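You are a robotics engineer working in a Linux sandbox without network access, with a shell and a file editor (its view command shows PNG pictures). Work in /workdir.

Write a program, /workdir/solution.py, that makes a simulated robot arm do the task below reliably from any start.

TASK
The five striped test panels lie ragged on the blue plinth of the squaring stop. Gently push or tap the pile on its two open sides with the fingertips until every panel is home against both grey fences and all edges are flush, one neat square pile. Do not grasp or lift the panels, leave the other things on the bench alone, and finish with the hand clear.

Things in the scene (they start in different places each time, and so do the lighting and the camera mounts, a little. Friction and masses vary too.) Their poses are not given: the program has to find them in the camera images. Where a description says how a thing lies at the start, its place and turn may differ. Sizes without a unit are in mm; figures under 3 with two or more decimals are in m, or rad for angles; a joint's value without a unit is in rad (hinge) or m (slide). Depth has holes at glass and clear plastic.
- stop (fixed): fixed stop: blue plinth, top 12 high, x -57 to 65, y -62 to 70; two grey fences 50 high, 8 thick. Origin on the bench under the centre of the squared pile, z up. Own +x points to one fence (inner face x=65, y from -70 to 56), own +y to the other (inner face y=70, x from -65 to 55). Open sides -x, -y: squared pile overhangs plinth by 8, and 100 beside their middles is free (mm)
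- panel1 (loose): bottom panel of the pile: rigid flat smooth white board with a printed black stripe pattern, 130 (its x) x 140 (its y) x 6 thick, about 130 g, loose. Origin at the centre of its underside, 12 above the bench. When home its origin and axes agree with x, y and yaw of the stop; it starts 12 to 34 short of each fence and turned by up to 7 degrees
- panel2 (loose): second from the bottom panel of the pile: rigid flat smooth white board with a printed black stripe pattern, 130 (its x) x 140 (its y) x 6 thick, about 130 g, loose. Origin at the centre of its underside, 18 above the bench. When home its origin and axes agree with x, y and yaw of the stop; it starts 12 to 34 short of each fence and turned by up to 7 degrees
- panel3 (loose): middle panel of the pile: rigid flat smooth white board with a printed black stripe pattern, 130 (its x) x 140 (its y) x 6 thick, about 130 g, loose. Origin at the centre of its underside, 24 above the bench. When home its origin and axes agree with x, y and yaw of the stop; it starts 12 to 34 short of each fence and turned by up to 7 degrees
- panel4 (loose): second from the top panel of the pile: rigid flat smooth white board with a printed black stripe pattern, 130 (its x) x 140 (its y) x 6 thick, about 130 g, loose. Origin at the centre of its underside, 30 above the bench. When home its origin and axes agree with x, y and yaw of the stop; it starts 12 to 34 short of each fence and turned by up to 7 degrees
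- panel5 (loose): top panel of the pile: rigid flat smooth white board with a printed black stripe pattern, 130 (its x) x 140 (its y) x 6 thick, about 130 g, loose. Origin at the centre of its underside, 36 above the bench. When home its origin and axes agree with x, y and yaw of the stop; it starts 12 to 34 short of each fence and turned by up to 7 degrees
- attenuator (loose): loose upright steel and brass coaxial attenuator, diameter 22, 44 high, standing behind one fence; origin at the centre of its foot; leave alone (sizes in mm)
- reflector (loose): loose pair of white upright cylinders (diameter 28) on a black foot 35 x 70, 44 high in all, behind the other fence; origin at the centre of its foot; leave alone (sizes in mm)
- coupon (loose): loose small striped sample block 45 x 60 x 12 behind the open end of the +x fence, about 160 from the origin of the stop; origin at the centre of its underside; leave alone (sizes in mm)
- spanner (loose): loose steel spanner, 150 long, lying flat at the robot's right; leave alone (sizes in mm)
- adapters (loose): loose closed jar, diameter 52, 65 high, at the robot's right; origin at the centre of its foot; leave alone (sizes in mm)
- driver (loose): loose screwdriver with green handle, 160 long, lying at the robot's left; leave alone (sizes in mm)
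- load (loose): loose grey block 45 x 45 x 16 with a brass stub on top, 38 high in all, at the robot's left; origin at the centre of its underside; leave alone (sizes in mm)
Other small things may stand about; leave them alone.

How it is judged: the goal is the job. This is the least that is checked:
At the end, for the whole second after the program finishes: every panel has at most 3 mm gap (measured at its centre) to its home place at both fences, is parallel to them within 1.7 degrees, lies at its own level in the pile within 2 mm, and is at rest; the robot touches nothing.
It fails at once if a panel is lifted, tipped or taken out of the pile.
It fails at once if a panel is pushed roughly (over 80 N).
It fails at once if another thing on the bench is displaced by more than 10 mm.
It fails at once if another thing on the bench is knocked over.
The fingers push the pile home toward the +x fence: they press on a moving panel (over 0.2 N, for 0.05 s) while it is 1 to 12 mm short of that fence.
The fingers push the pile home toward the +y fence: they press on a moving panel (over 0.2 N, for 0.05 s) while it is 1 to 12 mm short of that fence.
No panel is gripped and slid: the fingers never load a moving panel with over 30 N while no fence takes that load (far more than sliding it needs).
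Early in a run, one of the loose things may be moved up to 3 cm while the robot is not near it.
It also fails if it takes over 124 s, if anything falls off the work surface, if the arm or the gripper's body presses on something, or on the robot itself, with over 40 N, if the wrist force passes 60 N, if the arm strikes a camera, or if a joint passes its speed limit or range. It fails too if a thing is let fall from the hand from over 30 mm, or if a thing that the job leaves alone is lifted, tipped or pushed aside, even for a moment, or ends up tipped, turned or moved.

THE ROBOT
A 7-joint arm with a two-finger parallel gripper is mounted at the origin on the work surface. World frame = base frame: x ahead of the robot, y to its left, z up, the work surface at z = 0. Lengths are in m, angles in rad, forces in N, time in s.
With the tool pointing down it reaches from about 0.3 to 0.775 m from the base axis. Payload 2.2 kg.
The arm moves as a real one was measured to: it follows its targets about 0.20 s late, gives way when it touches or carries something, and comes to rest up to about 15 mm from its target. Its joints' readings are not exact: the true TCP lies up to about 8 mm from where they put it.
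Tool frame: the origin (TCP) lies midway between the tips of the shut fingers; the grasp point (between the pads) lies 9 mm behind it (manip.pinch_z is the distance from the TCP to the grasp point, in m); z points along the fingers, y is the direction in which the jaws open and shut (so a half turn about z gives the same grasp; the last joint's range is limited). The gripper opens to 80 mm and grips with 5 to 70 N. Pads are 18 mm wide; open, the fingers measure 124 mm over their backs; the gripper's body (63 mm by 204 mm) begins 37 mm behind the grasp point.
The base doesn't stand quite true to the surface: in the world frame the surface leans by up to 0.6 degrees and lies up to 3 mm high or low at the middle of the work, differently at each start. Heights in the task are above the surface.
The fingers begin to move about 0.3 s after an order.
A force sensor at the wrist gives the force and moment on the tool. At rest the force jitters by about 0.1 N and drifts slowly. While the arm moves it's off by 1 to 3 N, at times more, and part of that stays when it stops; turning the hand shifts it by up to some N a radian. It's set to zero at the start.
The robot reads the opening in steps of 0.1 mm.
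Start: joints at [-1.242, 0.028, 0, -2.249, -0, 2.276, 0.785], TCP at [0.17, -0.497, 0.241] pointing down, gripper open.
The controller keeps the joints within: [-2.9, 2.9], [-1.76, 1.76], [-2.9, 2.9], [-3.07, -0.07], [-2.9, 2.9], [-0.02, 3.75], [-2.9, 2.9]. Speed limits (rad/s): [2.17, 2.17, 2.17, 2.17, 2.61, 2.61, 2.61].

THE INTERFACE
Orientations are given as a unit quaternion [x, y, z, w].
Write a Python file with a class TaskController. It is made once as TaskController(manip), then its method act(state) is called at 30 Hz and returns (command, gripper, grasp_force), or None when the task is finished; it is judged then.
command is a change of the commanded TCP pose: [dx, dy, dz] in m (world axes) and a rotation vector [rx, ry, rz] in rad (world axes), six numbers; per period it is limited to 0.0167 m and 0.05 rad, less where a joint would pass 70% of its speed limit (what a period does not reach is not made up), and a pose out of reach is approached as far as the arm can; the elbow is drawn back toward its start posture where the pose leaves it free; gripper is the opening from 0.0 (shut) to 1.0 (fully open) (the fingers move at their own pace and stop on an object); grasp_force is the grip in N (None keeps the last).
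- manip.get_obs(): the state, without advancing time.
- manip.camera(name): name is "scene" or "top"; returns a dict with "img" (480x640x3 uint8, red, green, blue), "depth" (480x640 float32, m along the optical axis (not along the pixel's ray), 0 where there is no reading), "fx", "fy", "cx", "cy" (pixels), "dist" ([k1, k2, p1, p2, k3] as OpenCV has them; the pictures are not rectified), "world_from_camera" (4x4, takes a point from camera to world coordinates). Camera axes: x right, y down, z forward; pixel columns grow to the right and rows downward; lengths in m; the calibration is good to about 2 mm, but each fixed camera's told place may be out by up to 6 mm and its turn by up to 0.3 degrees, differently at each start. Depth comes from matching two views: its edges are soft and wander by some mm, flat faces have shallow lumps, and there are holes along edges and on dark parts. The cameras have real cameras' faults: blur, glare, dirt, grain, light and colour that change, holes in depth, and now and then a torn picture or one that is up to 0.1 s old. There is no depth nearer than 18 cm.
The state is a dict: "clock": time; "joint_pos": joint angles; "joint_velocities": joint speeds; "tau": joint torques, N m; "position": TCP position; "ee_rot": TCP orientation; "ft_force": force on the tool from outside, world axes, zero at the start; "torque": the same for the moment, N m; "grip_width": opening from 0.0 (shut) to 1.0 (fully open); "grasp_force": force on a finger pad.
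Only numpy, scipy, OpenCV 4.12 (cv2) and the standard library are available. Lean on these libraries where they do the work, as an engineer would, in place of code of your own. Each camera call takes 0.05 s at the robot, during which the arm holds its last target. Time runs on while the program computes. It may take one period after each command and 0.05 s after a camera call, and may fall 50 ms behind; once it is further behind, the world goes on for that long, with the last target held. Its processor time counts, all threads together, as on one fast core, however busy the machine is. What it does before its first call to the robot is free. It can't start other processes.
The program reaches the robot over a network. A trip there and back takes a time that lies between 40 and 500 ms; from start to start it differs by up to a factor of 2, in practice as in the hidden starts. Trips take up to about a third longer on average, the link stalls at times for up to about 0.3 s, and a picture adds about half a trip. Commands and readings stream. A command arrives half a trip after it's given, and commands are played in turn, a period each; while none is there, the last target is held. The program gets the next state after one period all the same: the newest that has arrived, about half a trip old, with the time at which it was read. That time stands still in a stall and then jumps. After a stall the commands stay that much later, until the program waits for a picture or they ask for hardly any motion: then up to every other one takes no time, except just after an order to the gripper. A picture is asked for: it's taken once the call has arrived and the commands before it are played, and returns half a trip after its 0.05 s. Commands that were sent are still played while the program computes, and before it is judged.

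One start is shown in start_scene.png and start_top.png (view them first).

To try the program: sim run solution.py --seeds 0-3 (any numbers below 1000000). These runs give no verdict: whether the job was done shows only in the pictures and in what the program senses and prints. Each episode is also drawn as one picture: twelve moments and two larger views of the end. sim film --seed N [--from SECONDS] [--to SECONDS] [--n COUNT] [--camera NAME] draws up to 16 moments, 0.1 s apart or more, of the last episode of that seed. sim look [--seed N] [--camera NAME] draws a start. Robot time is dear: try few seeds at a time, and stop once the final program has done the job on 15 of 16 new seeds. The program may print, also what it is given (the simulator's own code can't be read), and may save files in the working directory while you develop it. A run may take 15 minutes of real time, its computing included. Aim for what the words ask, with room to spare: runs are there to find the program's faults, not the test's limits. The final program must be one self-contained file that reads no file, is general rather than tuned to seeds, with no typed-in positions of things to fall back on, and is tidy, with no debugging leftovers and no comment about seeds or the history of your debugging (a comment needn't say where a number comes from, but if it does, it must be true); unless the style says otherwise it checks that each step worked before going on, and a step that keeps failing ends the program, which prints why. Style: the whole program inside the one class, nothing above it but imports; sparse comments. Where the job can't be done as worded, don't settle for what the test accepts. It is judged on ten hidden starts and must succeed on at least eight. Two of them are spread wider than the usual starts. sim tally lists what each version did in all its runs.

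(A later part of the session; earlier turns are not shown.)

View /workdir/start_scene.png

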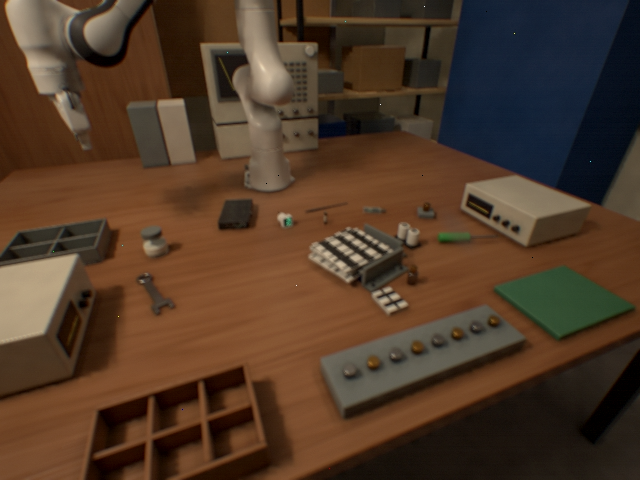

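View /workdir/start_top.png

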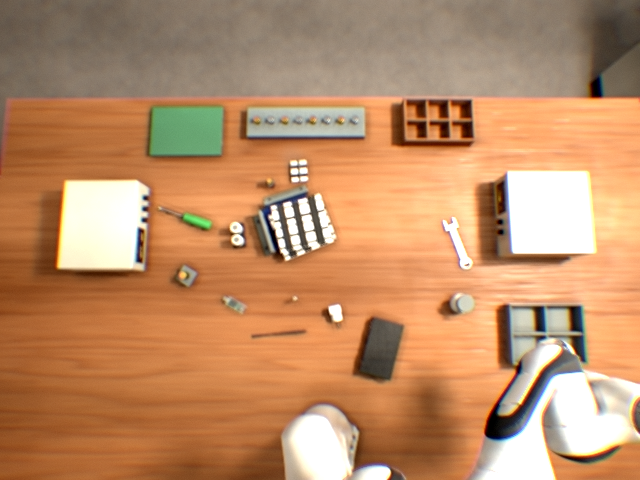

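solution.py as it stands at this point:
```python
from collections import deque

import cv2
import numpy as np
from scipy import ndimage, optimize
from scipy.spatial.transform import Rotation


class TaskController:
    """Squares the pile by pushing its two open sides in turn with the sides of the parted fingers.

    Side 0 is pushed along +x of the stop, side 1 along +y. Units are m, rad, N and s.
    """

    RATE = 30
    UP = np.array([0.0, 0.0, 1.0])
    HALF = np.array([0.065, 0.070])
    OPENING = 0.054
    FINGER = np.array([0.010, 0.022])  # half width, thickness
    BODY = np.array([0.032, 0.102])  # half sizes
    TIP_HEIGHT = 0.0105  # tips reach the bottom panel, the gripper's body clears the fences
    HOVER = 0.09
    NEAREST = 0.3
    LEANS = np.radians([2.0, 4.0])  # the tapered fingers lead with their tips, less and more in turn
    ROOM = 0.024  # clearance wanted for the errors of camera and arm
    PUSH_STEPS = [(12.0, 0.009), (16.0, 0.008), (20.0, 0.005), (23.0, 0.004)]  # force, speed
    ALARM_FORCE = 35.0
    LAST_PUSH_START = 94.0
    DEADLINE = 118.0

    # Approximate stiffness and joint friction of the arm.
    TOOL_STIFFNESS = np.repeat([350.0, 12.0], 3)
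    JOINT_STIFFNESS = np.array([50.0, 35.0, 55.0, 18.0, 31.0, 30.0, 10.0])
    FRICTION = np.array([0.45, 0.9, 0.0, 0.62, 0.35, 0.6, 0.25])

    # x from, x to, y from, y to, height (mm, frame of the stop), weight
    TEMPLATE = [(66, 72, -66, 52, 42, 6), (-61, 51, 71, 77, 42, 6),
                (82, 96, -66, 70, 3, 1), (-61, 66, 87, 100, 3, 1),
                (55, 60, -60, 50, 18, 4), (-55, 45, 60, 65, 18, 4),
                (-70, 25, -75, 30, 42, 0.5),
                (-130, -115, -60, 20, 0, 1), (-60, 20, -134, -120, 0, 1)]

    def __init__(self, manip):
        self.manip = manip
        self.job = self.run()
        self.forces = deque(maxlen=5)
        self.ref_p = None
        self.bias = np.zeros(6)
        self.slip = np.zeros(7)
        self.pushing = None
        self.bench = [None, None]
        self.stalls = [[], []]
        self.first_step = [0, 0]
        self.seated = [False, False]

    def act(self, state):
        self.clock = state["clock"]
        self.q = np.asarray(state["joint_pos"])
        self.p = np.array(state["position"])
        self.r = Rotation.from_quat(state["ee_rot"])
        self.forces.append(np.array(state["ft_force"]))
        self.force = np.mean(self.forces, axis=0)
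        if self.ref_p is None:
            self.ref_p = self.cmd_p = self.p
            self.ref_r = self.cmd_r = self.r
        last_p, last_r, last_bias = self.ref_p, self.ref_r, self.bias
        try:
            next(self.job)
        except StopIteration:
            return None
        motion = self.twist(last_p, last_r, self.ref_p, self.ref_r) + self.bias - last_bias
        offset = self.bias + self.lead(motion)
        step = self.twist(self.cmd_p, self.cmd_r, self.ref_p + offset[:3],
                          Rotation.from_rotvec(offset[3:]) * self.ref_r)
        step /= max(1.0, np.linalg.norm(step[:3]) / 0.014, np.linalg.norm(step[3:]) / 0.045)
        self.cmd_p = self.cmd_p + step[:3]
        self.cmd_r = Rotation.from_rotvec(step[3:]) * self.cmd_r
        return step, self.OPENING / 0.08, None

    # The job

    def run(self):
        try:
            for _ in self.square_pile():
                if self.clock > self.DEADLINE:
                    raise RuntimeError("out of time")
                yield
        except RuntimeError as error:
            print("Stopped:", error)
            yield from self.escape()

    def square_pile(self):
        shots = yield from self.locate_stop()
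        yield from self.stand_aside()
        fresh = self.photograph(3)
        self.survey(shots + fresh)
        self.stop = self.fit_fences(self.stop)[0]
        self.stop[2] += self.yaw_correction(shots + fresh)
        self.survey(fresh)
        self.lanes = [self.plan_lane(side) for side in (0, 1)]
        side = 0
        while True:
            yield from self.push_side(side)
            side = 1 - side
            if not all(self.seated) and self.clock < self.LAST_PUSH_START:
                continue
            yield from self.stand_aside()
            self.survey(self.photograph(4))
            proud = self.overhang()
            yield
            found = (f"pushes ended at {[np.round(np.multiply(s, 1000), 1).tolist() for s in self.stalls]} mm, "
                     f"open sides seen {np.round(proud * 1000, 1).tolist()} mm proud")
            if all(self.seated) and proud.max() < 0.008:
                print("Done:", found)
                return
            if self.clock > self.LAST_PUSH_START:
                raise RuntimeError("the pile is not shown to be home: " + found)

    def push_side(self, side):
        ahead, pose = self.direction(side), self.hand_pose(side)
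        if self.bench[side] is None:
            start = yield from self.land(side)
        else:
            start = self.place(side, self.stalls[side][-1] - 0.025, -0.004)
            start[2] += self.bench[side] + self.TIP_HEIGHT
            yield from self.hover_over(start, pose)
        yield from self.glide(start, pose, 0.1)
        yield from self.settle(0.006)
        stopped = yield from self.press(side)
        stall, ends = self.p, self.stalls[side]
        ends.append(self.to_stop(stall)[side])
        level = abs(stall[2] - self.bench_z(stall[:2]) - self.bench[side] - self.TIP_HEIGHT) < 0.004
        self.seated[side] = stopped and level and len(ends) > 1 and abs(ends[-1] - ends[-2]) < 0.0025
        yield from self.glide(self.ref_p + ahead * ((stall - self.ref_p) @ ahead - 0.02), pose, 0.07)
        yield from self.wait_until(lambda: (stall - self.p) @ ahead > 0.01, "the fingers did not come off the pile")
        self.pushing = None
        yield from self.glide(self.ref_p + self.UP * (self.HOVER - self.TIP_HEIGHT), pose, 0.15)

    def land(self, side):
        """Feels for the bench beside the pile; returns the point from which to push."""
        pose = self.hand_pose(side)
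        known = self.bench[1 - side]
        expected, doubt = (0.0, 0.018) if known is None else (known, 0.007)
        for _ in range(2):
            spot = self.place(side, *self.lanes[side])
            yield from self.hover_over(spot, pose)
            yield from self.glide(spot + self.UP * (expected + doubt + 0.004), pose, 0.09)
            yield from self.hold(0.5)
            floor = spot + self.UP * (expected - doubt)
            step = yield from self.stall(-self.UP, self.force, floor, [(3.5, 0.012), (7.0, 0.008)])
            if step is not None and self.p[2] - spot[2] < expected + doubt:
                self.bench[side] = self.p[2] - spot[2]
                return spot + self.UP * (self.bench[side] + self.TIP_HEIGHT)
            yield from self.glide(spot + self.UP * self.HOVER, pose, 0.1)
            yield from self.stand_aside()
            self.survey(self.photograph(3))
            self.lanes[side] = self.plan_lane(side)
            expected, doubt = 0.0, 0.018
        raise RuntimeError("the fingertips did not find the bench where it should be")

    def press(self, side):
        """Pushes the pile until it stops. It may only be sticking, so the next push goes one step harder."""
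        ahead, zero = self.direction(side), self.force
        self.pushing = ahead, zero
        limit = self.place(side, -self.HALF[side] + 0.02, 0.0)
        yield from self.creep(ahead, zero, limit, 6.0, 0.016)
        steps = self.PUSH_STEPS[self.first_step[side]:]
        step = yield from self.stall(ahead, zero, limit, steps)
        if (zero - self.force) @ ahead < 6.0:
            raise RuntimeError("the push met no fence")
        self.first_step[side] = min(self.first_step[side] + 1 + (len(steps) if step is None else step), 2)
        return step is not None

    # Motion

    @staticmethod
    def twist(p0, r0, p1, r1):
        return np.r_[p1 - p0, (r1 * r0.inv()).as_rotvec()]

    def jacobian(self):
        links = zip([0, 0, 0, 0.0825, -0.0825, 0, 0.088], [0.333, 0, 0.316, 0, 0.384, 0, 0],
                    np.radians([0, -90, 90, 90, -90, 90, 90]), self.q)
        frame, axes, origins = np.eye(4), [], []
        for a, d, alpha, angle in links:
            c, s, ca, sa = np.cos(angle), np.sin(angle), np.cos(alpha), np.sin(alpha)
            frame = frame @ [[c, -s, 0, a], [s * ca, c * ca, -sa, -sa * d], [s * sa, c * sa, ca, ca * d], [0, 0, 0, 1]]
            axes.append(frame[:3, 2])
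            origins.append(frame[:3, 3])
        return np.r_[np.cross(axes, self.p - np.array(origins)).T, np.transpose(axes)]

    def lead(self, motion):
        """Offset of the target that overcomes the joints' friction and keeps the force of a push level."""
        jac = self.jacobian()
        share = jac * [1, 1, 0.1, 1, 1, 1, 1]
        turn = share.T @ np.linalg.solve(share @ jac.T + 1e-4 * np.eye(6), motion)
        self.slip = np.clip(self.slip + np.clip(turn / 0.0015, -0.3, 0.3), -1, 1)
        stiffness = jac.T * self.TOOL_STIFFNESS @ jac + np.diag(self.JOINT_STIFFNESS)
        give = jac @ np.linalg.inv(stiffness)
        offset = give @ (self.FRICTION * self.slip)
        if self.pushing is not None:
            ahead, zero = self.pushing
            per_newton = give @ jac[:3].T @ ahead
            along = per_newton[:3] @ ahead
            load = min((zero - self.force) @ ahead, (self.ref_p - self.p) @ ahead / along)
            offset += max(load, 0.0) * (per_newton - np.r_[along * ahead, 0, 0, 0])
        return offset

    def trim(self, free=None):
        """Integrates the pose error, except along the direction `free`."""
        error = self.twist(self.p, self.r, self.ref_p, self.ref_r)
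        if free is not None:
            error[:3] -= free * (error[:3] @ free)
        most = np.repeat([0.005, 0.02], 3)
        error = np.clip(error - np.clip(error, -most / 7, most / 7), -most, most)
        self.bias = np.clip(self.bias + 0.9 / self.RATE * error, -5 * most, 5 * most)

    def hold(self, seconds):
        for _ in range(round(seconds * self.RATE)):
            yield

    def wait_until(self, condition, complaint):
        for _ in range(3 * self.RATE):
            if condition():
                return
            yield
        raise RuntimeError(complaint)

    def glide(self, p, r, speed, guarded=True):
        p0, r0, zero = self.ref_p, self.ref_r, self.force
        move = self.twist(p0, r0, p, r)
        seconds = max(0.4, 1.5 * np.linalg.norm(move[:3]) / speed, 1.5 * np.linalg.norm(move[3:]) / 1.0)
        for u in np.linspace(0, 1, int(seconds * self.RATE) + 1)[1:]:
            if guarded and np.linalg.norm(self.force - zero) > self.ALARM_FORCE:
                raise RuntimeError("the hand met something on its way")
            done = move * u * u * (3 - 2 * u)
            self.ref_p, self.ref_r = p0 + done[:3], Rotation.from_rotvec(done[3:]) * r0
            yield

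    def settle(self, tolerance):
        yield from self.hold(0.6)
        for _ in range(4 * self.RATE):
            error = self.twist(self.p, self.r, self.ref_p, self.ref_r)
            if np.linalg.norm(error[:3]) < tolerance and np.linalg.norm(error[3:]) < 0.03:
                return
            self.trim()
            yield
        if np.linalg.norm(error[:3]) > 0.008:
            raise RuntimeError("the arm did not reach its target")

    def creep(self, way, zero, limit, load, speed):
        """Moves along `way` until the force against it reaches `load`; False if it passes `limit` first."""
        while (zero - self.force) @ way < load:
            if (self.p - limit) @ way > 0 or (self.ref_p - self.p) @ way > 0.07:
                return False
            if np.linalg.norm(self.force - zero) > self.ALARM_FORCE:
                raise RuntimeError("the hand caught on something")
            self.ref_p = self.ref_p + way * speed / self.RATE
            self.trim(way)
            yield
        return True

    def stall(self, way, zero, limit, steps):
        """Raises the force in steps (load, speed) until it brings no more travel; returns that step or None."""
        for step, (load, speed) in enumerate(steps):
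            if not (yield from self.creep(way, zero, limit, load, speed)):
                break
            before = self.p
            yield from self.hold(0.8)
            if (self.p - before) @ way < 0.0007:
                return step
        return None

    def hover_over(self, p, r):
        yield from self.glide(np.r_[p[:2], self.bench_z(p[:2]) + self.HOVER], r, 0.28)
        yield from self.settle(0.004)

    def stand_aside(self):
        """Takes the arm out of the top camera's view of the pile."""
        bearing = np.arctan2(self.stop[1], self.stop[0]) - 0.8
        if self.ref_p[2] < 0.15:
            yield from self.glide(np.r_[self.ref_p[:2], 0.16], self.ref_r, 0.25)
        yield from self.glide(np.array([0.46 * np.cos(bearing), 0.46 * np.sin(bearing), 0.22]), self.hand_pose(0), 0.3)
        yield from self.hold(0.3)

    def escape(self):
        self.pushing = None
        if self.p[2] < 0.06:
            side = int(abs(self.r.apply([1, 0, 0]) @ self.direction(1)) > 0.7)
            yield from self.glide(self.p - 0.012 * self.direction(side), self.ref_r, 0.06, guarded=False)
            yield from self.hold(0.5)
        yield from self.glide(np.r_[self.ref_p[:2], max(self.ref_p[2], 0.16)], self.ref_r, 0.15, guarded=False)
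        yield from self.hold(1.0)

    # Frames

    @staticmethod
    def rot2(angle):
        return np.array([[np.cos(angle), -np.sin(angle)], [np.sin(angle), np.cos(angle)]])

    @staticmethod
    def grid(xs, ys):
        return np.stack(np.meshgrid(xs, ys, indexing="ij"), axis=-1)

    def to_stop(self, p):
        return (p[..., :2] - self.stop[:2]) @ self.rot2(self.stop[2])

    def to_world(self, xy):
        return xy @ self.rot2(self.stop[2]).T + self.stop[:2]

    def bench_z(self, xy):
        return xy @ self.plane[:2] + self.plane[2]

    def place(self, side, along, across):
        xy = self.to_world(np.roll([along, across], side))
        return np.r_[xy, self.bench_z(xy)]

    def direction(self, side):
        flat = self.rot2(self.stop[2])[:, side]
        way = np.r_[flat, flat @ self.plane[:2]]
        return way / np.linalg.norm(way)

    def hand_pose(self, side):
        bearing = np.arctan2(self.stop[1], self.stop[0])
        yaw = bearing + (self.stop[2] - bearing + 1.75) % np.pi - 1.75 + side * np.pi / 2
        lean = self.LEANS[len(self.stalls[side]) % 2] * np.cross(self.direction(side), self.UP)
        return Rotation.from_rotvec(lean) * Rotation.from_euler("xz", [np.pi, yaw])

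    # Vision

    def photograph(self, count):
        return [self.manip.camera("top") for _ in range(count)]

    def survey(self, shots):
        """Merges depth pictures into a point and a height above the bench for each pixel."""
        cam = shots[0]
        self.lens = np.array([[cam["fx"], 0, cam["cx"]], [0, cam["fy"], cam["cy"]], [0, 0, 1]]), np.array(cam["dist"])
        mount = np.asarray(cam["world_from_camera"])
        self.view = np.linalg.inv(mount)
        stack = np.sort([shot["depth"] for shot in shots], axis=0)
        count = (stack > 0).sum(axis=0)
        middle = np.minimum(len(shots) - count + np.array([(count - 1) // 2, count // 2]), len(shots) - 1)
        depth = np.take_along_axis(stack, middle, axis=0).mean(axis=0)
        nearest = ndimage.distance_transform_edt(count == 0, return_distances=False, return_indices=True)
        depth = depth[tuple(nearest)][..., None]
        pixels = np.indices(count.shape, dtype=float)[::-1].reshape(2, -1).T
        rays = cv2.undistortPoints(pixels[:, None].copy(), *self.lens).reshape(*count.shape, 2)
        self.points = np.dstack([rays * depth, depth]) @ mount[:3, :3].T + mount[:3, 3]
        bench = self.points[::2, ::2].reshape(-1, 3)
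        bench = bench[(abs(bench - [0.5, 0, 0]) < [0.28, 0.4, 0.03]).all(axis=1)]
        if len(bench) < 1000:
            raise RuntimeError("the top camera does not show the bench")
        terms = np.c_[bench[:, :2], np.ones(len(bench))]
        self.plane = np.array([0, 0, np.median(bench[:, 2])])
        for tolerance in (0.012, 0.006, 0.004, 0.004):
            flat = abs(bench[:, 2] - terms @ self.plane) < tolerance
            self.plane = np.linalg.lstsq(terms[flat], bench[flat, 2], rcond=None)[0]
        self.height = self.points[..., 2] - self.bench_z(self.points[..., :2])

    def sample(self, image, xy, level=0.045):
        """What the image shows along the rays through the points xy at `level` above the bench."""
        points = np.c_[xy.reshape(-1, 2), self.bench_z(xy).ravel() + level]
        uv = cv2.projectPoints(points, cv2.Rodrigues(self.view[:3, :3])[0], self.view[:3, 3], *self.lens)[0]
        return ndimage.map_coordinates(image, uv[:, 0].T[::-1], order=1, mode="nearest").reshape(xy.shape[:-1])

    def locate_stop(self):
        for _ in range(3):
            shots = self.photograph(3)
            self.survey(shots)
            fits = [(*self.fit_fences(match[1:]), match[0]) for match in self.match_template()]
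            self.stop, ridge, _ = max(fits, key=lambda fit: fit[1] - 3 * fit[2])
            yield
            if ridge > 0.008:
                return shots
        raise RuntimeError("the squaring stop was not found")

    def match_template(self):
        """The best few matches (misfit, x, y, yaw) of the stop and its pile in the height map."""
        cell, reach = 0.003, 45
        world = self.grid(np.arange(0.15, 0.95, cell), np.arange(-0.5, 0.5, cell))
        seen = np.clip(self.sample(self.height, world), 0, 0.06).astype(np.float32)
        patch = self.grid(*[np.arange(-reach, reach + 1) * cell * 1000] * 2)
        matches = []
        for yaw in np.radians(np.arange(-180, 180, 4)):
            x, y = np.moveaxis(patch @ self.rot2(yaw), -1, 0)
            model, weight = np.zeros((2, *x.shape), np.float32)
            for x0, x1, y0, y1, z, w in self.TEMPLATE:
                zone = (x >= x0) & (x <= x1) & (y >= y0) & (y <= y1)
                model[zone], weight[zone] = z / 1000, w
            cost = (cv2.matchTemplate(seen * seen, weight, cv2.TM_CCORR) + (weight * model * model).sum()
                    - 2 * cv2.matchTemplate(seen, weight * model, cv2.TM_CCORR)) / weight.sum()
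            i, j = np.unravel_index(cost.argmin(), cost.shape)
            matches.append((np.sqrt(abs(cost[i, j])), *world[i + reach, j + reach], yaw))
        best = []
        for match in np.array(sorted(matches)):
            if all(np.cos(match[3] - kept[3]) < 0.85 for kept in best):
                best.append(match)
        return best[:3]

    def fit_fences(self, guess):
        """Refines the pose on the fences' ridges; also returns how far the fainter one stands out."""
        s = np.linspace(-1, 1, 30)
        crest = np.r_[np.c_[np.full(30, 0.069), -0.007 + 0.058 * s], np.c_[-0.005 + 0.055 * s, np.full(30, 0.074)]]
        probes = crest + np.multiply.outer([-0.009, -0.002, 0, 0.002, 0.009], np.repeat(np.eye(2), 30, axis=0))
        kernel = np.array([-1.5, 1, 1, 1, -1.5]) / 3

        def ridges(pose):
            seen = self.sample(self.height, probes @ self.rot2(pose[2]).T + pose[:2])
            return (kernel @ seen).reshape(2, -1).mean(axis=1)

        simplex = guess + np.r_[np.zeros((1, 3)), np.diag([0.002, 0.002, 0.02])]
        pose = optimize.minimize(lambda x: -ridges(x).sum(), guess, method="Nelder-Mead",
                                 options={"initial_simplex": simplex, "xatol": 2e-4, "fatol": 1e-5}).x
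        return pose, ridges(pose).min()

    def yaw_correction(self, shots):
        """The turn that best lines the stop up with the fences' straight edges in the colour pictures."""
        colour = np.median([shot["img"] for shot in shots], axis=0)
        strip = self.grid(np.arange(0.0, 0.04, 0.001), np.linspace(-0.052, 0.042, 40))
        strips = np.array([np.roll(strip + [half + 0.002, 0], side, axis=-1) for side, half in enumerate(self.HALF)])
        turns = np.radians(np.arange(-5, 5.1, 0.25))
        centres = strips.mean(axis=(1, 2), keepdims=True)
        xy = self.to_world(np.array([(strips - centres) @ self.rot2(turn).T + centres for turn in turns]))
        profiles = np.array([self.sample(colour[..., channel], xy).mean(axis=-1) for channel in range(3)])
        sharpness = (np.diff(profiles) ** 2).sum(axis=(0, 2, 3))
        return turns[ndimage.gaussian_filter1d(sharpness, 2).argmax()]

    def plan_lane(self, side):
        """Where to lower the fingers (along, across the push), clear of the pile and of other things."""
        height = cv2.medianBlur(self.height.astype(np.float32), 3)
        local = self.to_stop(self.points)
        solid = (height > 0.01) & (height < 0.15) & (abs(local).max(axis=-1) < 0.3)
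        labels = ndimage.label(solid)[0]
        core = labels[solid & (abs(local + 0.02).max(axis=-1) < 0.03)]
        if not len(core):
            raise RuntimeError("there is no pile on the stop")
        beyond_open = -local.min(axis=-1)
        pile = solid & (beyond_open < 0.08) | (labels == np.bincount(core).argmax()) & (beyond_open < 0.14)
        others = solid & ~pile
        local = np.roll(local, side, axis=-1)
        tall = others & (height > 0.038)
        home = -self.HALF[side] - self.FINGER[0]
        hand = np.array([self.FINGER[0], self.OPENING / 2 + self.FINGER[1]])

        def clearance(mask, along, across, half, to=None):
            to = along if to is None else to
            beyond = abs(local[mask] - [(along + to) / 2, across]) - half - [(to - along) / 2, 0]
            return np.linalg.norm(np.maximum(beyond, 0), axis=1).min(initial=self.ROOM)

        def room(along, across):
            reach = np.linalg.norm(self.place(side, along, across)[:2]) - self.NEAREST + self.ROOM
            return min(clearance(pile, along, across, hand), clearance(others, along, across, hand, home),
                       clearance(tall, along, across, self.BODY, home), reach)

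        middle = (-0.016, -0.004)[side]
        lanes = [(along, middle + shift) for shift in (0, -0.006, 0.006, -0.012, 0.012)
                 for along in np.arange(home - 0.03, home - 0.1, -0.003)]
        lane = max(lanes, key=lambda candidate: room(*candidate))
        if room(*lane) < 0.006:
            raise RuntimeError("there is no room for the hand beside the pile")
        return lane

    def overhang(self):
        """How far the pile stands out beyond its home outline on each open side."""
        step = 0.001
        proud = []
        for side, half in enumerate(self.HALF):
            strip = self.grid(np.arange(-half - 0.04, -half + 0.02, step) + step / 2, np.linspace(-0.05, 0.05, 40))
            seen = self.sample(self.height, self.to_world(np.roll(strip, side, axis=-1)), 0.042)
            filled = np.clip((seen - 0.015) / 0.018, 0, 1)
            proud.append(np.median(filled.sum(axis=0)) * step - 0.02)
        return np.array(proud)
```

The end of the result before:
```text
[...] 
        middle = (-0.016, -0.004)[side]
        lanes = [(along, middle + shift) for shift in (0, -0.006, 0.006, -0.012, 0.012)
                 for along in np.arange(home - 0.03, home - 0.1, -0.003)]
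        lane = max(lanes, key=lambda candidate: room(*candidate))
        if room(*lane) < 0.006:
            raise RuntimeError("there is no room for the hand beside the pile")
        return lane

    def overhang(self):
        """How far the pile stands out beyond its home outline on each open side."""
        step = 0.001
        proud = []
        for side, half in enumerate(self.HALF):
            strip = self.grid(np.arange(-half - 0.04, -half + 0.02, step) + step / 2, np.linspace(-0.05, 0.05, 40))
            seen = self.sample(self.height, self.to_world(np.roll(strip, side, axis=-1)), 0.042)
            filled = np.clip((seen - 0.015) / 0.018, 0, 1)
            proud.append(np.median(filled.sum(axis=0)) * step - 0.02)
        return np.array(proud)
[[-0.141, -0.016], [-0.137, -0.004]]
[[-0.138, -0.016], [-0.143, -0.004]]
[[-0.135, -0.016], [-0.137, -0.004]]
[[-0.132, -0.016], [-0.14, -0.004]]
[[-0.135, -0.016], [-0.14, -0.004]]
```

```bash
cd /workdir; sed -i 's/if ridge > 0.008:/if ridge > 0.005:/; s/It may only be sticking, so the next push goes one step harder\./It may only be sticking, so the next push starts from a higher force./; s|np.linalg.norm(move\[3:\]) / 1.0)|np.linalg.norm(move[3:]))|' solution.py; md5sum solution.py; sim run solution.py --seeds 100-107
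```

```text
e483e8bad5ae72e8589977ec9095668e  solution.py
seed 100: ran (75.41 s, 1.49 s of it while the program computed)
  peaks (forces smoothed over 0.04 s; joint_speed as a share of its limit): {'wrist_N': 20.86, 'joint_speed': 0.55}
  printed:
    Done: pushes ended at [[-79.5, -78.2], [-69.9, -69.0]] mm, open sides seen [3.0, 3.0] mm proud
seed 101: ran (76.3 s, 1.44 s of it while the program computed)
  peaks (forces smoothed over 0.04 s; joint_speed as a share of its limit): {'wrist_N': 19.33, 'joint_speed': 0.48}
  printed:
    Done: pushes ended at [[-70.5, -69.3], [-77.8, -77.1]] mm, open sides seen [3.1, -0.4] mm proud
seed 102: ran (72.07 s, 1.52 s of it while the program computed)
  peaks (forces smoothed over 0.04 s; joint_speed as a share of its limit): {'wrist_N': 21.44, 'joint_speed': 0.46}
  printed:
    Done: pushes ended at [[-72.0, -70.7], [-84.2, -83.1]] mm, open sides seen [4.8, 0.8] mm proud
seed 103: ran (72.64 s, 1.46 s of it while the program computed)
  peaks (forces smoothed over 0.04 s; joint_speed as a share of its limit): {'wrist_N': 20.83, 'joint_speed': 0.39}
  printed:
    Done: pushes ended at [[-68.7, -67.5], [-93.5, -93.0]] mm, open sides seen [1.8, 0.9] mm proud
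seed 104: ran (73.64 s, 1.23 s of it while the program computed)
  peaks (forces smoothed over 0.04 s; joint_speed as a share of its limit): {'wrist_N': 19.59, 'joint_speed': 0.51}
  printed:
    Done: pushes ended at [[-66.9, -66.4], [-73.4, -72.5]] mm, open sides seen [0.9, 2.9] mm proud
seed 105: ran (73.07 s, 1.5 s of it while the program computed)
  peaks (forces smoothed over 0.04 s; joint_speed as a share of its limit): {'wrist_N': 19.63, 'joint_speed': 0.58}
  printed:
    Done: pushes ended at [[-77.1, -76.0], [-91.3, -90.4]] mm, open sides seen [3.7, 5.0] mm proud
seed 106: ran (72.89 s, 1.44 s of it while the program computed)
  peaks (forces smoothed over 0.04 s; joint_speed as a share of its limit): {'wrist_N': 22.69, 'joint_speed': 0.44}
  printed:
    Done: pushes ended at [[-70.9, -69.3], [-72.2, -70.8]] mm, open sides seen [2.2, -0.5] mm proud
seed 107: ran (98.06 s, 1.37 s of it while the program computed)
  peaks (forces smoothed over 0.04 s; joint_speed as a share of its limit): {'wrist_N': 24.09, 'joint_speed': 0.4}
  printed:
    Stopped: the pile is not shown to be home: pushes ended at [[-71.6, -70.0, -70.7], [-73.9, -73.6]] mm, open sides seen [8.5, 0.7] mm proud
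seed 100 drawn, picture: /workdir/pics/film_36_100.png
seed 101 drawn, picture: /workdir/pics/film_36_101.png
seed 102 drawn, picture: /workdir/pics/film_36_102.png
seed 103 drawn, picture: /workdir/pics/film_36_103.png
seed 104 drawn, picture: /workdir/pics/film_36_104.png
seed 105 drawn, picture: /workdir/pics/film_36_105.png
seed 106 drawn, picture: /workdir/pics/film_36_106.png
seed 107 drawn, picture: /workdir/pics/film_36_107.png
8 run
```

```bash
cd /workdir; mkdir -p old; mv data/r_* old/; cat solution.py wrap.txt > dev.py; sim run dev.py --seeds 107; cat > one.py <<'E'
import pickle,glob,numpy as np,cv2
from solution import TaskController as T
d=pickle.load(open(glob.glob('data/r_*.pkl')[0],'rb')); c=T(None); c.stop=d['stop']; cols=[]
for sh in d['shots']:
    c.survey(sh); r=np.arange(-.12,.12,.0006); xy=c.to_world(np.stack(np.meshgrid(r,r[::-1]),-1)); I=np.mean([x['img'] for x in sh],0)
    im=np.dstack([c.sample(I[...,k],xy,.042) for k in (2,1,0)]).astype(np.uint8)
    h=cv2.applyColorMap(np.clip(c.sample(c.height,xy,.042)/.06*255,0,255).astype(np.uint8),cv2.COLORMAP_TURBO)
    g=lambda x,y:(int((x+120)/.6),int((120-y)/.6))
    for J in im,h:
        for a in [(65,-70,73,56),(-65,70,55,78),(-65,-70,65,70)]: cv2.rectangle(J,g(*a[:2]),g(*a[2:]),(0,255,0),1)
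    cols.append(np.vstack([im,h]))
cv2.imwrite('v0.png',np.hstack(cols))
E
python3 one.py
```

View /workdir/v0.png

```text
seed 107: ran (96.41 s, 1.23 s of it while the program computed)
  peaks (forces smoothed over 0.04 s; joint_speed as a share of its limit): {'wrist_N': 24.35, 'joint_speed': 0.4}
  printed:
    side 0 t 15.6-23.5 off 2.5 free 35.8 slide 31.2 F 16.2 Fslide 10.9 h 5.2..11.1 near 10.8..11.1 dz_load 0.3 Fz -1.1..3.2 rot [-0.2  0.4] bench 10.3
    side 1 t 34.3-42.1 off 5.2 free 33.1 slide 37.3 F 14.8 Fslide 6.1 h 5.7..10.1 near 9.8..10.0 dz_load 0.2 Fz -0.7..0.3 rot [-0.3 -0.2] bench 10.5
    side 0 t 49.1-53.9 off 4.1 free 29.3 slide 0.7 F 20.8 Fslide 0.0 h 10.5..15.1 near 11.5..12.5 dz_load 0.1 Fz -0.3..10.3 rot [-0.2 -0.1] bench 10.3
    side 1 t 61.2-67.4 off 5.5 free 23.6 slide 1.4 F 18.4 Fslide 1.2 h 8.3..15.2 near 8.3..9.6 dz_load 0.8 Fz -3.0..0.8 rot [-0.3 -0.3] bench 10.5
    proud [10.8  0.9]
    side 0 t 81.3-86.8 off 3.5 free 25.3 slide 1.8 F 21.3 Fslide 0.5 h 10.7..12.5 near 11.3..12.5 dz_load 0.2 Fz -0.8..10.5 rot [ 0.1 -0.2] bench 10.3
    proud [7.3 1.4]
    Done: pushes ended at [[-72.0, -70.4, -71.0], [-74.3, -74.0]] mm, open sides seen [7.3, 1.4] mm proud
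    stop [ 6.168e+02 -8.060e+01 -5.000e-01] lanes [[-0.141, -0.016], [-0.143, -0.004]]
seed 107 drawn, picture: /workdir/pics/film_37_107.png
1 run
```

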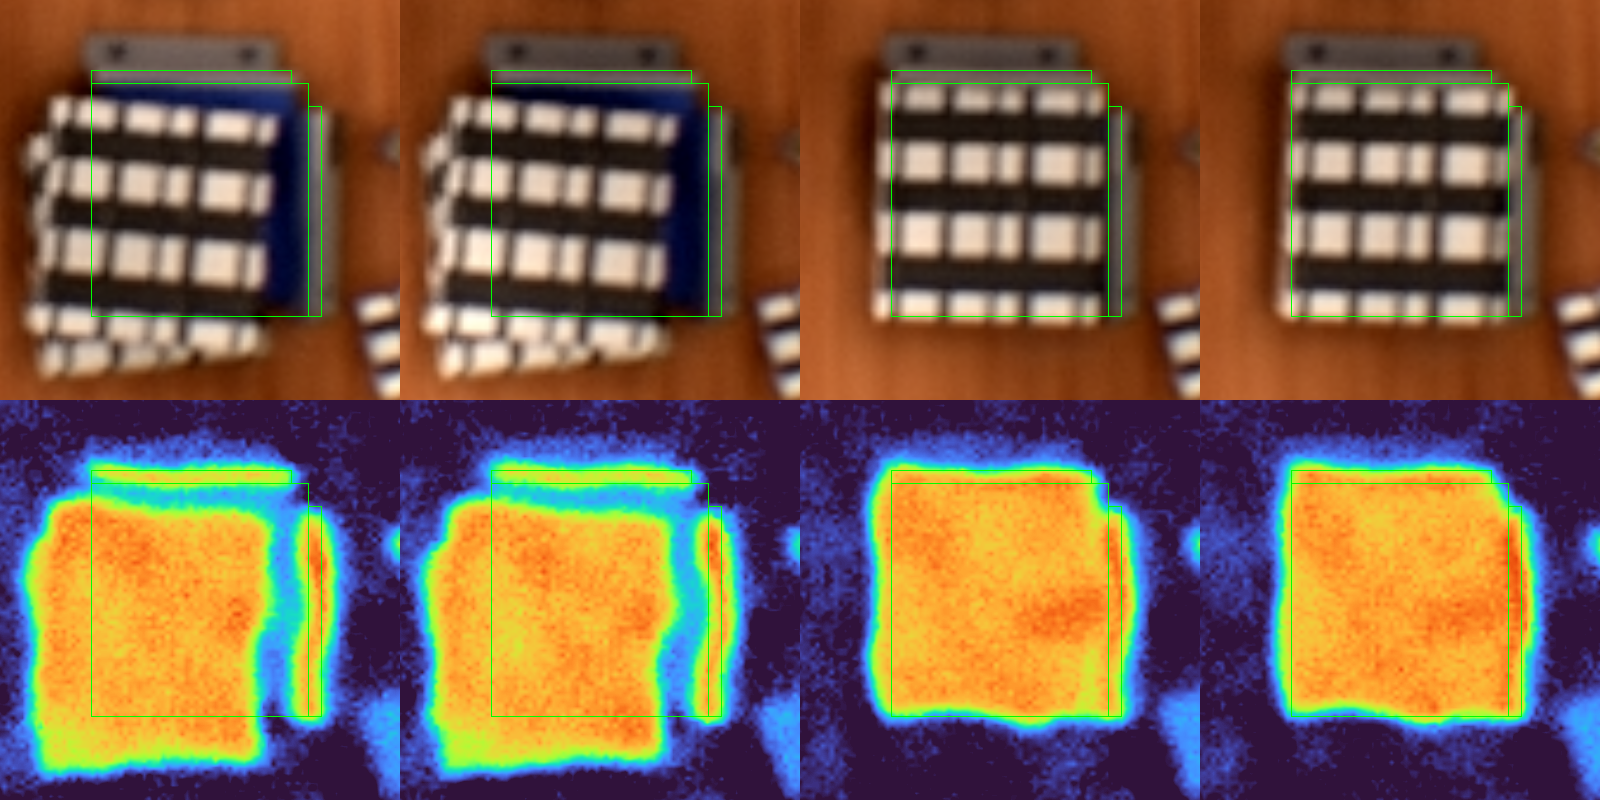

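```bash
cd /workdir; cat > tr2.py <<'E'
import pickle,sys,glob,numpy as np
np.set_printoptions(suppress=True,linewidth=200)
d=pickle.load(open(glob.glob(sys.argv[1]+'*.pkl')[0],'rb')); t0,t1=map(float,sys.argv[2:4])
y=d['stop'][2]; M=np.array([[np.cos(y),-np.sin(y),0],[np.sin(y),np.cos(y),0],[0,0,1]])
for i,l in enumerate(d['log']):
    if t0<l[1]<t1 and i%int(sys.argv[4])==0: print('%-18s %.2f'%l[:2],((l[2]-np.r_[d['stop'][:2],0])@M*1e3).round(1),'cmd',((l[4]-l[2])@M*1e3).round(1),'rot',np.degrees(l[5]@M).round(1),'F',(l[7]@M).round(1),np.round(l[8][2],2))
E
python3 tr2.py data/r_616 63 70.3 4; echo; python3 tr2.py data/r_616 53.5 56.5 3; echo; python3 tr2.py old/r_466 57.5 63 4
```

```text
press/creep        63.12 [ -2.  -81.9  12.4] cmd [-4.6 14.3  7.2] rot [ 0.3 -0.5 -0.4] F [-1.6  3.7  0.2] 0.05
press/creep        63.25 [ -2.  -79.8  12.4] cmd [-4.8 14.4  7.3] rot [ 0.2 -0.4 -0.2] F [-1.7  3.8 -0.1] 0.06
press/creep        63.42 [ -2.1 -77.   12.5] cmd [-4.8 13.7  7.3] rot [ 0.2 -0.4  0. ] F [-1.5  3.6  0.4] 0.07
press/creep        63.56 [ -2.2 -75.4  12.7] cmd [-4.8 14.2  7.2] rot [ 0.1 -0.4  0.2] F [-1.6  3.4 -0. ] 0.01
press/creep        63.69 [ -2.2 -75.4  12.7] cmd [-4.8 16.3  7.2] rot [-0.  -0.4  0.2] F [-1.5  2.5 -0.4] -0.03
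press/creep        63.77 [ -2.3 -75.4  12.7] cmd [-4.9 18.4  7.2] rot [-0.1 -0.4  0.3] F [-1.1  2.  -0.5] -0.05
press/creep        63.90 [ -2.2 -75.3  12.7] cmd [-4.9 20.6  7.2] rot [-0.3 -0.4  0.4] F [-1.1  1.3 -0.6] -0.08
press/creep        64.03 [ -2.2 -75.3  12.7] cmd [-5.  22.7  7.2] rot [-0.4 -0.4  0.4] F [-0.9  0.4 -0.9] -0.11
press/creep        64.21 [ -2.2 -75.3  12.7] cmd [-5.  24.9  7.2] rot [-0.6 -0.5  0.5] F [-0.4 -0.6 -1. ] -0.15
press/creep        64.33 [ -2.2 -75.2  12.7] cmd [-5.  27.1  7.1] rot [-0.7 -0.5  0.5] F [-0.3 -1.6 -1.1] -0.18
stall/creep        64.47 [ -2.2 -75.2  12.7] cmd [-5.2 28.1  7.5] rot [-0.8 -0.5  0.5] F [-0.2 -2.4 -1.2] -0.22
stall/creep        64.62 [ -2.2 -75.1  12.7] cmd [-5.5 29.1  7.8] rot [-0.8 -0.5  0.5] F [-0.1 -3.2 -1.3] -0.25
stall/creep        64.68 [ -2.2 -75.   12.7] cmd [-5.8 30.2  8.3] rot [-0.8 -0.5  0.5] F [-0.1 -3.7 -1.4] -0.26
stall/creep        64.84 [ -2.2 -74.9  12.7] cmd [-6.1 31.1  8.7] rot [-0.8 -0.5  0.4] F [ 0.1 -4.4 -1.5] -0.3
stall/creep        65.02 [ -2.2 -74.6  12.6] cmd [-6.1 31.9  8.7] rot [-0.6 -0.5  0.1] F [ 0.1 -5.7 -1.4] -0.33
stall/creep        65.16 [ -2.3 -74.4  12.6] cmd [-6.  32.8  8.7] rot [-0.5 -0.5 -0.1] F [-0.  -6.7 -1.3] -0.3
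stall/creep        65.28 [ -2.2 -74.4  12.6] cmd [-6.1 33.9  8.8] rot [-0.5 -0.5 -0.1] F [-0.2 -7.1 -1.2] -0.23
stall/creep        65.42 [ -2.2 -74.4  12.6] cmd [-6.2 34.9  8.8] rot [-0.4 -0.6 -0.2] F [-0.4 -7.5 -1.3] -0.16
stall/creep        65.55 [ -2.3 -74.4  12.6] cmd [-6.2 35.9  8.9] rot [-0.4 -0.6 -0.2] F [-0.5 -8.  -1.2] -0.1
stall/creep        65.69 [ -2.3 -74.3  12.6] cmd [-6.2 37.   8.9] rot [-0.4 -0.5 -0.2] F [ 0.3 -8.7 -1.8] -0.07
stall/creep        65.75 [ -2.3 -74.3  12.6] cmd [-6.3 38.   9. ] rot [-0.4 -0.5 -0.2] F [ 0.7 -9.2 -2.1] -0.04
stall/creep        65.88 [ -2.3 -74.3  12.6] cmd [-6.3 39.1  9. ] rot [-0.4 -0.5 -0.3] F [ 1.  -9.5 -2.2] -0.0
stall/creep        66.09 [ -2.4 -74.2  12.6] cmd [-6.3 40.1  9.1] rot [-0.4 -0.5 -0.3] F [ 1.3 -9.9 -2.5] 0.04
stall/creep        66.21 [ -2.4 -74.2  12.6] cmd [-6.4 41.1  9.2] rot [-0.3 -0.5 -0.3] F [  1.6 -10.4  -2.7] 0.05
stall/creep        66.34 [ -2.4 -74.2  12.6] cmd [-6.4 42.2  9.2] rot [-0.3 -0.5 -0.3] F [  1.8 -10.8  -2.8] 0.04
stall/creep        66.47 [ -2.4 -74.2  12.6] cmd [-6.5 43.2  9.2] rot [-0.3 -0.5 -0.3] F [  2.1 -11.4  -3. ] 0.02
stall/hold         66.60 [ -2.4 -74.1  12.7] cmd [-6.4 43.7  9.2] rot [-0.3 -0.5 -0.3] F [  2.3 -11.9  -3. ] 0.02
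stall/hold         66.71 [ -2.4 -74.1  12.8] cmd [-6.4 43.7  9. ] rot [-0.3 -0.5 -0.3] F [  2.3 -12.2  -3. ] 0.02
stall/hold         66.78 [ -2.4 -74.1  12.8] cmd [-6.4 43.7  8.9] rot [-0.3 -0.5 -0.3] F [  2.3 -12.5  -2.9] 0.01
stall/hold         67.03 [ -2.4 -74.   13.1] cmd [-6.3 43.6  8.6] rot [-0.3 -0.5 -0.3] F [  2.3 -12.9  -3. ] -0.01
stall/hold         67.15 [ -2.4 -74.   13.2] cmd [-6.2 43.6  8.3] rot [-0.3 -0.5 -0.3] F [  2.3 -13.7  -3.1] -0.02
stall/hold         67.24 [ -2.4 -74.   13.3] cmd [-6.2 43.6  8.2] rot [-0.3 -0.5 -0.3] F [  2.2 -14.   -3.1] -0.04
push_side/glide    67.42 [ -2.5 -74.   13.5] cmd [-5.3 42.4  7.5] rot [-0.3 -0.5 -0.3] F [  2.2 -14.3  -3.1] -0.05
push_side/glide    67.57 [ -2.5 -74.   13.5] cmd [-1.5 36.5  4.1] rot [-0.2 -0.5 -0.3] F [  2.4 -14.3  -3. ] -0.05
push_side/glide    67.67 [ -2.5 -74.   13.5] cmd [ 0.3 29.5  1.9] rot [-0.2 -0.5 -0.3] F [  2.4 -14.3  -3. ] -0.06
push_side/glide    67.81 [ -2.5 -74.   13.6] cmd [-0.2 21.6  2.4] rot [-0.2 -0.5 -0.3] F [  2.5 -14.3  -3.1] -0.08
push_side/glide    67.96 [ -2.5 -74.   13.6] cmd [-0.7 12.5  2.9] rot [-0.1 -0.4 -0.3] F [  2.5 -14.3  -3.1] -0.09
push_side/glide    68.08 [ -2.5 -74.   13.7] cmd [-1.2  3.   3.5] rot [-0.1 -0.4 -0.2] F [  2.4 -14.3  -3.1] -0.11
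push_side/glide    68.17 [ -2.5 -74.   13.8] cmd [-1.6 -6.   3.8] rot [-0.1 -0.4 -0.2] F [  2.2 -13.8  -3.2] -0.22
push_side/glide    68.30 [ -2.4 -74.2  14.4] cmd [ -1.6 -13.7   3.3] rot [ 0.1 -0.2 -0.1] F [  1.9 -12.5  -3.1] -0.41
push_side/glide    68.48 [ -2.5 -74.6  14.3] cmd [ -1.6 -19.4   3.5] rot [0.3 0.1 0. ] F [ 1.8 -9.  -3.1] -0.36
push_side/glide    68.59 [ -2.5 -74.9  13.8] cmd [ -1.5 -22.5   4. ] rot [0.3 0.2 0.2] F [ 2.1 -6.  -3.3] -0.28
push_side/wait_until 68.72 [ -3.4 -75.2  13.3] cmd [ -0.7 -22.5   4.5] rot [0.4 0.4 0.4] F [ 1.3 -3.1 -3.2] -0.16
push_side/wait_until 68.88 [ -4.  -75.9  13.4] cmd [ -0.1 -21.9   4.4] rot [0.4 0.6 0.8] F [-0.3  1.5 -1.2] 0.03
push_side/wait_until 69.02 [ -4.6 -78.   13.7] cmd [  0.5 -19.8   4.1] rot [0.4 0.7 1. ] F [-1.4  3.7  0.2] 0.08
push_side/glide    69.15 [ -5.3 -84.   14.7] cmd [  0.3 -13.6   4.6] rot [0.3 0.8 1.1] F [-1.5  3.8  0.4] 0.07
push_side/glide    69.28 [ -6.  -90.8  15.9] cmd [-3.5 -5.3 16.6] rot [0.3 0.8 1.1] F [-2.5  3.6  0.2] 0.06
push_side/glide    69.42 [ -6.6 -96.1  16.8] cmd [-4.8  0.9 34.7] rot [0.3 0.8 1.1] F [-1.6  3.4  0.2] 0.07
push_side/glide    69.56 [ -6.7 -97.2  17.1] cmd [-4.6  2.4 54.9] rot [0.3 0.8 1.1] F [-1.6  3.7  0.1] 0.08
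push_side/glide    69.69 [ -6.8 -97.2  17.1] cmd [-4.6  2.5 73.6] rot [0.4 0.8 1.1] F [-1.5  3.7  0.1] 0.08
push_side/glide    69.78 [ -6.7 -97.2  17.1] cmd [-4.6  2.5 85.2] rot [0.4 0.8 1.1] F [-1.4  3.8  0.1] 0.08
stand_aside/glide  69.96 [ -5.1 -97.6  25.3] cmd [-6.3  2.8 83.6] rot [0.4 0.7 1. ] F [-1.3  4.  -0.5] 0.07
stand_aside/glide  70.08 [ -2.7 -97.9  41.7] cmd [-8.8  3.2 95.1] rot [0.5 0.6 0.9] F [-1.2  3.3 -0.9] 0.06
stand_aside/glide  70.22 [ -0.7 -98.   65.8] cmd [-10.9   3.4  99.1] rot [0.7 0.4 0.8] F [-1.8  3.8 -0.6] 0.05

stall/hold         53.53 [-70.5  -4.1  14.8] cmd [34.2 -0.7  5.1] rot [ 0.3  0.6 -0.1] F [-19.9   5.   10.1] -0.33
stall/hold         53.62 [-70.5  -4.1  14.8] cmd [34.2 -0.7  5.1] rot [ 0.3  0.5 -0.1] F [-20.1   5.   10.1] -0.33
stall/hold         53.79 [-70.4  -4.1  14.7] cmd [34.1 -0.8  5.1] rot [ 0.3  0.3 -0.1] F [-20.5   4.8  10.3] -0.28
stall/hold         53.88 [-70.4  -4.1  14.7] cmd [34.1 -0.8  5.1] rot [ 0.3  0.2 -0.1] F [-20.4   4.6  10. ] -0.27
push_side/glide    53.96 [-70.4  -4.1  14.7] cmd [29.5 -0.5  7.6] rot [ 0.3  0.2 -0.1] F [-20.3   4.7   9.9] -0.3
push_side/glide    53.99 [-70.4  -4.1  14.7] cmd [22.7 -0.6 10. ] rot [ 0.4  0.2 -0.1] F [-20.4   4.8   9.9] -0.3
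push_side/glide    54.09 [-70.4  -4.1  14.7] cmd [16.6 -1.4  9.6] rot [ 0.4  0.2 -0.1] F [-20.3   4.8  10. ] -0.33
push_side/glide    54.30 [-70.4  -4.1  14.7] cmd [10.4 -1.8  7.7] rot [ 0.4  0.2 -0.1] F [-20.3   4.9  10. ] -0.38
push_side/glide    54.38 [-70.4  -4.1  14.8] cmd [ 3.6 -2.   5.6] rot [ 0.4  0.2 -0.1] F [-20.3   5.   10. ] -0.39
push_side/glide    54.48 [-70.4  -4.1  14.8] cmd [-3.4 -2.2  3.5] rot [ 0.4  0.2 -0.1] F [-20.    5.    9.6] -0.38
push_side/glide    54.59 [-70.4  -4.1  14.7] cmd [-10.   -2.2   3.5] rot [ 0.4 -0.  -0.1] F [-17.4   4.5   7.5] -0.22
push_side/glide    54.67 [-70.5  -4.1  14.6] cmd [-15.8  -2.2   3.6] rot [ 0.4 -0.3 -0.1] F [-13.    4.    4.5] -0.14
push_side/glide    54.72 [-70.5  -4.1  14.6] cmd [-20.3  -2.2   3.6] rot [ 0.4 -0.4 -0.2] F [-10.7   3.8   3.2] -0.1
push_side/glide    54.90 [-70.7  -4.1  14.3] cmd [-22.8  -2.2   3.9] rot [ 0.4 -0.8 -0.2] F [-8.4  3.7  2.8] 0.02
push_side/wait_until 54.98 [-70.9  -4.1  14.2] cmd [-23.3  -2.2   4. ] rot [ 0.5 -0.9 -0.2] F [-4.4  3.7  2.2] 0.0
push_side/wait_until 55.08 [-71.2  -4.3  14. ] cmd [-22.9  -2.    4.3] rot [ 0.4 -1.1 -0.3] F [-1.   3.4  1.3] -0.07
push_side/wait_until 55.18 [-72.9  -5.3  13. ] cmd [-21.2  -1.    5.3] rot [ 0.4 -1.2 -0.4] F [1.  2.9 0.2] -0.07
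push_side/wait_until 55.24 [-75.1  -5.9  12. ] cmd [-19.   -0.4   6.3] rot [ 0.4 -1.2 -0.5] F [1.6 2.6 0.2] -0.09
push_side/wait_until 55.32 [-78.8  -6.4  10.8] cmd [-15.4   0.2   7.5] rot [ 0.4 -1.2 -0.6] F [2.1 2.2 0.2] -0.07
push_side/glide    55.41 [-83.4  -6.7   9.8] cmd [-10.9   0.7  12.7] rot [ 0.4 -1.1 -0.7] F [ 1.8  2.6 -0.3] -0.1
push_side/glide    55.51 [-87.4  -6.7   9.7] cmd [-6.8  1.2 23. ] rot [ 0.4 -1.1 -0.7] F [ 1.2  2.8 -0.3] -0.07
push_side/glide    55.70 [-90.6  -6.2  10.9] cmd [-3.6  1.1 35.4] rot [ 0.3 -1.1 -0.7] F [ 1.1  2.5 -0.1] -0.08
push_side/glide    55.80 [-90.9  -6.   11.5] cmd [-3.3  1.2 50.2] rot [ 0.3 -1.1 -0.7] F [ 1.1  2.4 -0.3] -0.08
push_side/glide    55.88 [-90.9  -6.   11.8] cmd [-3.2  1.3 64.9] rot [ 0.3 -1.2 -0.7] F [ 1.2  2.6 -0.1] -0.08
push_side/glide    55.99 [-90.9  -6.   12. ] cmd [-3.3  1.5 77.2] rot [ 0.3 -1.2 -0.7] F [ 1.2  2.7 -0.2] -0.07
push_side/glide    56.09 [-90.   -6.1  13.5] cmd [-4.1  1.7 83.6] rot [ 0.3 -1.3 -0.7] F [ 1.2  2.8 -0.8] -0.1
hover_over/glide   56.17 [-89.   -6.2  17.3] cmd [-4.7  1.4 81.2] rot [ 0.3 -1.4 -0.7] F [ 0.8  2.4 -1.6] -0.09
hover_over/glide   56.27 [-87.4  -6.2  25.4] cmd [-2.4 -1.1 69.8] rot [ 0.4 -1.3 -1.4] F [ 0.8  1.7 -1.2] -0.08
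hover_over/glide   56.37 [-85.4  -6.2  38.8] cmd [ 0.6 -3.8 53. ] rot [ 0.4 -1.3 -3. ] F [ 1.4  1.9 -1.1] -0.09
hover_over/glide   56.46 [-83.9  -6.2  53.5] cmd [ 1.8 -6.5 37.5] rot [ 0.5 -1.3 -5.3] F [ 1.6  2.9 -1. ] -0.08

press/creep        57.56 [ -2.9 -68.4  11. ] cmd [ 0.3 16.5 -1. ] rot [ 0.4  0.2 -0. ] F [-0.4 -0.9  1.9] 0.12
press/creep        57.69 [ -3.  -68.3  10.9] cmd [ 0.3 18.6 -0.6] rot [0.3 0.3 0. ] F [-0.3 -1.9  2.4] 0.16
press/creep        57.82 [ -3.  -68.3  10.9] cmd [ 0.3 20.7 -0.2] rot [0.2 0.3 0. ] F [-0.5 -3.   3. ] 0.21
stall/creep        57.95 [ -3.  -68.2  10.8] cmd [ 0.3 22.2  0.3] rot [0.1 0.4 0.1] F [-0.7 -4.3  4.5] 0.29
stall/creep        58.08 [ -3.  -68.1  10.8] cmd [ 0.3 23.1  0.8] rot [-0.   0.4  0.2] F [-0.8 -5.6  5.6] 0.29
stall/creep        58.22 [ -2.9 -68.   10.9] cmd [ 0.3 24.1  1.1] rot [-0.   0.4  0.2] F [-0.8 -6.5  5.7] 0.26
stall/creep        58.34 [ -2.9 -67.9  10.9] cmd [ 0.3 25.2  1.4] rot [-0.1  0.4  0.2] F [-0.8 -7.4  5.9] 0.28
stall/creep        58.48 [ -2.9 -67.9  10.9] cmd [ 0.3 26.2  1.7] rot [-0.1  0.4  0.2] F [-0.8 -8.2  6. ] 0.27
stall/creep        58.60 [ -2.9 -67.8  10.9] cmd [ 0.3 27.2  1.9] rot [-0.1  0.3  0.3] F [-0.5 -8.9  5.8] 0.25
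stall/creep        58.76 [ -2.8 -67.8  10.9] cmd [ 0.2 28.2  2. ] rot [-0.1  0.3  0.3] F [-0.2 -9.4  5.4] 0.24
stall/creep        58.88 [ -2.8 -67.7  10.9] cmd [ 0.2 29.3  2.2] rot [-0.1  0.3  0.3] F [ 0.2 -9.8  4.9] 0.22
stall/creep        59.00 [ -2.8 -67.7  11. ] cmd [ 0.1 30.3  2.3] rot [-0.1  0.3  0.3] F [  0.3 -10.4   4.7] 0.22
stall/creep        59.14 [ -2.8 -67.7  11. ] cmd [ 0.  31.4  2.5] rot [-0.1  0.3  0.4] F [  0.6 -10.8   4.5] 0.23
stall/creep        59.27 [ -2.7 -67.6  11. ] cmd [-0.  32.4  2.6] rot [-0.2  0.3  0.4] F [  0.6 -11.3   4.4] 0.23
stall/creep        59.42 [ -2.7 -67.6  11. ] cmd [-0.1 33.5  2.8] rot [-0.2  0.3  0.4] F [  0.6 -11.8   4.4] 0.24
stall/creep        59.54 [ -2.7 -67.5  11. ] cmd [-0.1 34.5  3. ] rot [-0.2  0.2  0.4] F [  0.6 -12.4   4.5] 0.26
stall/creep        59.69 [ -2.7 -67.5  11. ] cmd [-0.2 35.6  3.1] rot [-0.2  0.2  0.4] F [  0.6 -13.    4.7] 0.26
stall/creep        59.81 [ -2.7 -67.5  11. ] cmd [-0.2 36.6  3.3] rot [-0.2  0.2  0.4] F [  0.7 -13.6   5.1] 0.28
stall/hold         59.94 [ -2.7 -67.5  11. ] cmd [-0.2 36.9  3.3] rot [-0.2  0.2  0.4] F [  0.7 -14.1   5.4] 0.29
stall/hold         60.07 [ -2.7 -67.4  11. ] cmd [-0.2 36.9  3.3] rot [-0.2  0.2  0.4] F [  0.7 -14.7   5.6] 0.29
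stall/hold         60.23 [ -2.7 -67.4  11.1] cmd [-0.2 36.8  3.3] rot [-0.3  0.2  0.4] F [  0.7 -15.2   5.8] 0.31
stall/hold         60.34 [ -2.7 -67.4  11.1] cmd [-0.2 36.8  3.3] rot [-0.3  0.2  0.4] F [  0.6 -15.9   6.1] 0.31
stall/hold         60.48 [ -2.7 -67.4  11.1] cmd [-0.2 36.8  3.3] rot [-0.3  0.2  0.4] F [  0.6 -16.3   6.2] 0.32
stall/hold         60.62 [ -2.7 -67.3  11.1] cmd [-0.2 36.8  3.3] rot [-0.3  0.2  0.4] F [  0.5 -16.5   6.4] 0.33
push_side/glide    60.73 [ -2.7 -67.3  11.1] cmd [-1.3 32.9  5.4] rot [-0.3  0.2  0.4] F [  0.7 -16.4   6.4] 0.33
push_side/glide    60.89 [ -2.6 -67.3  11.1] cmd [-3.2 23.9  8.9] rot [-0.3  0.2  0.4] F [  0.5 -16.7   6.6] 0.33
push_side/glide    61.02 [ -2.6 -67.3  11.1] cmd [-3.5 16.3  8.2] rot [-0.3  0.2  0.4] F [  0.3 -16.8   6.7] 0.33
push_side/glide    61.16 [ -2.6 -67.3  11.1] cmd [-3.5  7.3  6.7] rot [-0.3  0.2  0.4] F [  0.3 -16.7   6.9] 0.33
push_side/glide    61.28 [ -2.6 -67.4  11.1] cmd [-3.7 -2.1  5.1] rot [-0.3  0.1  0.5] F [  0.5 -16.1   6.5] 0.27
push_side/glide    61.42 [ -2.5 -67.4  11.1] cmd [ -3.8 -10.8   5.1] rot [-0.3  0.1  0.5] F [  0.8 -12.5   3.8] 0.2
push_side/glide    61.54 [ -2.5 -67.6  11.2] cmd [ -3.8 -17.6   5. ] rot [-0.2 -0.   0.5] F [ 0.3 -9.1  2.3] 0.15
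push_side/glide    61.69 [ -2.5 -67.8  11.3] cmd [ -3.8 -21.4   5. ] rot [ 0.  -0.2  0.5] F [ 0.3 -5.3  1.8] 0.11
push_side/wait_until 61.82 [ -2.5 -68.   11.3] cmd [ -3.8 -21.7   4.9] rot [ 0.1 -0.3  0.5] F [-0.1 -1.2  1.6] 0.02
push_side/wait_until 61.96 [ -3.7 -69.8  10.6] cmd [ -2.6 -19.9   5.6] rot [ 0.2 -0.3  0.3] F [-0.4  2.2  0.8] -0.0
push_side/wait_until 62.04 [ -4.3 -73.1  10. ] cmd [ -1.9 -16.7   6.3] rot [ 0.2 -0.2  0.1] F [-0.3  2.2  0.8] 0.0
push_side/glide    62.17 [ -4.5 -79.7   9.3] cmd [ -1.8 -10.    8.8] rot [ 0.2 -0.1 -0.4] F [-0.9  1.7  0.8] -0.0
push_side/glide    62.35 [ -4.2 -86.7   9.4] cmd [-2.2 -2.9 20.8] rot [ 0.1 -0.1 -0.9] F [-0.8  1.7  0.3] 0.0
push_side/glide    62.49 [ -4.5 -87.7  10. ] cmd [-1.9 -1.9 39. ] rot [ 0.1 -0.1 -0.9] F [-0.7  1.8  0.6] 0.0
push_side/glide    62.62 [ -4.9 -87.2  10.3] cmd [-1.5 -2.4 59.1] rot [ 0.2 -0.1 -0.8] F [-0.8  2.1  0.2] -0.0
push_side/glide    62.76 [ -5.  -87.   10.5] cmd [-1.4 -2.6 76.2] rot [ 0.2 -0.2 -0.8] F [-0.7  2.3  0.1] 0.0
push_side/glide    62.89 [ -4.2 -86.   12.7] cmd [-2.2 -3.6 83.2] rot [ 0.3 -0.3 -0.7] F [-0.7  2.2 -0.2] -0.0
```

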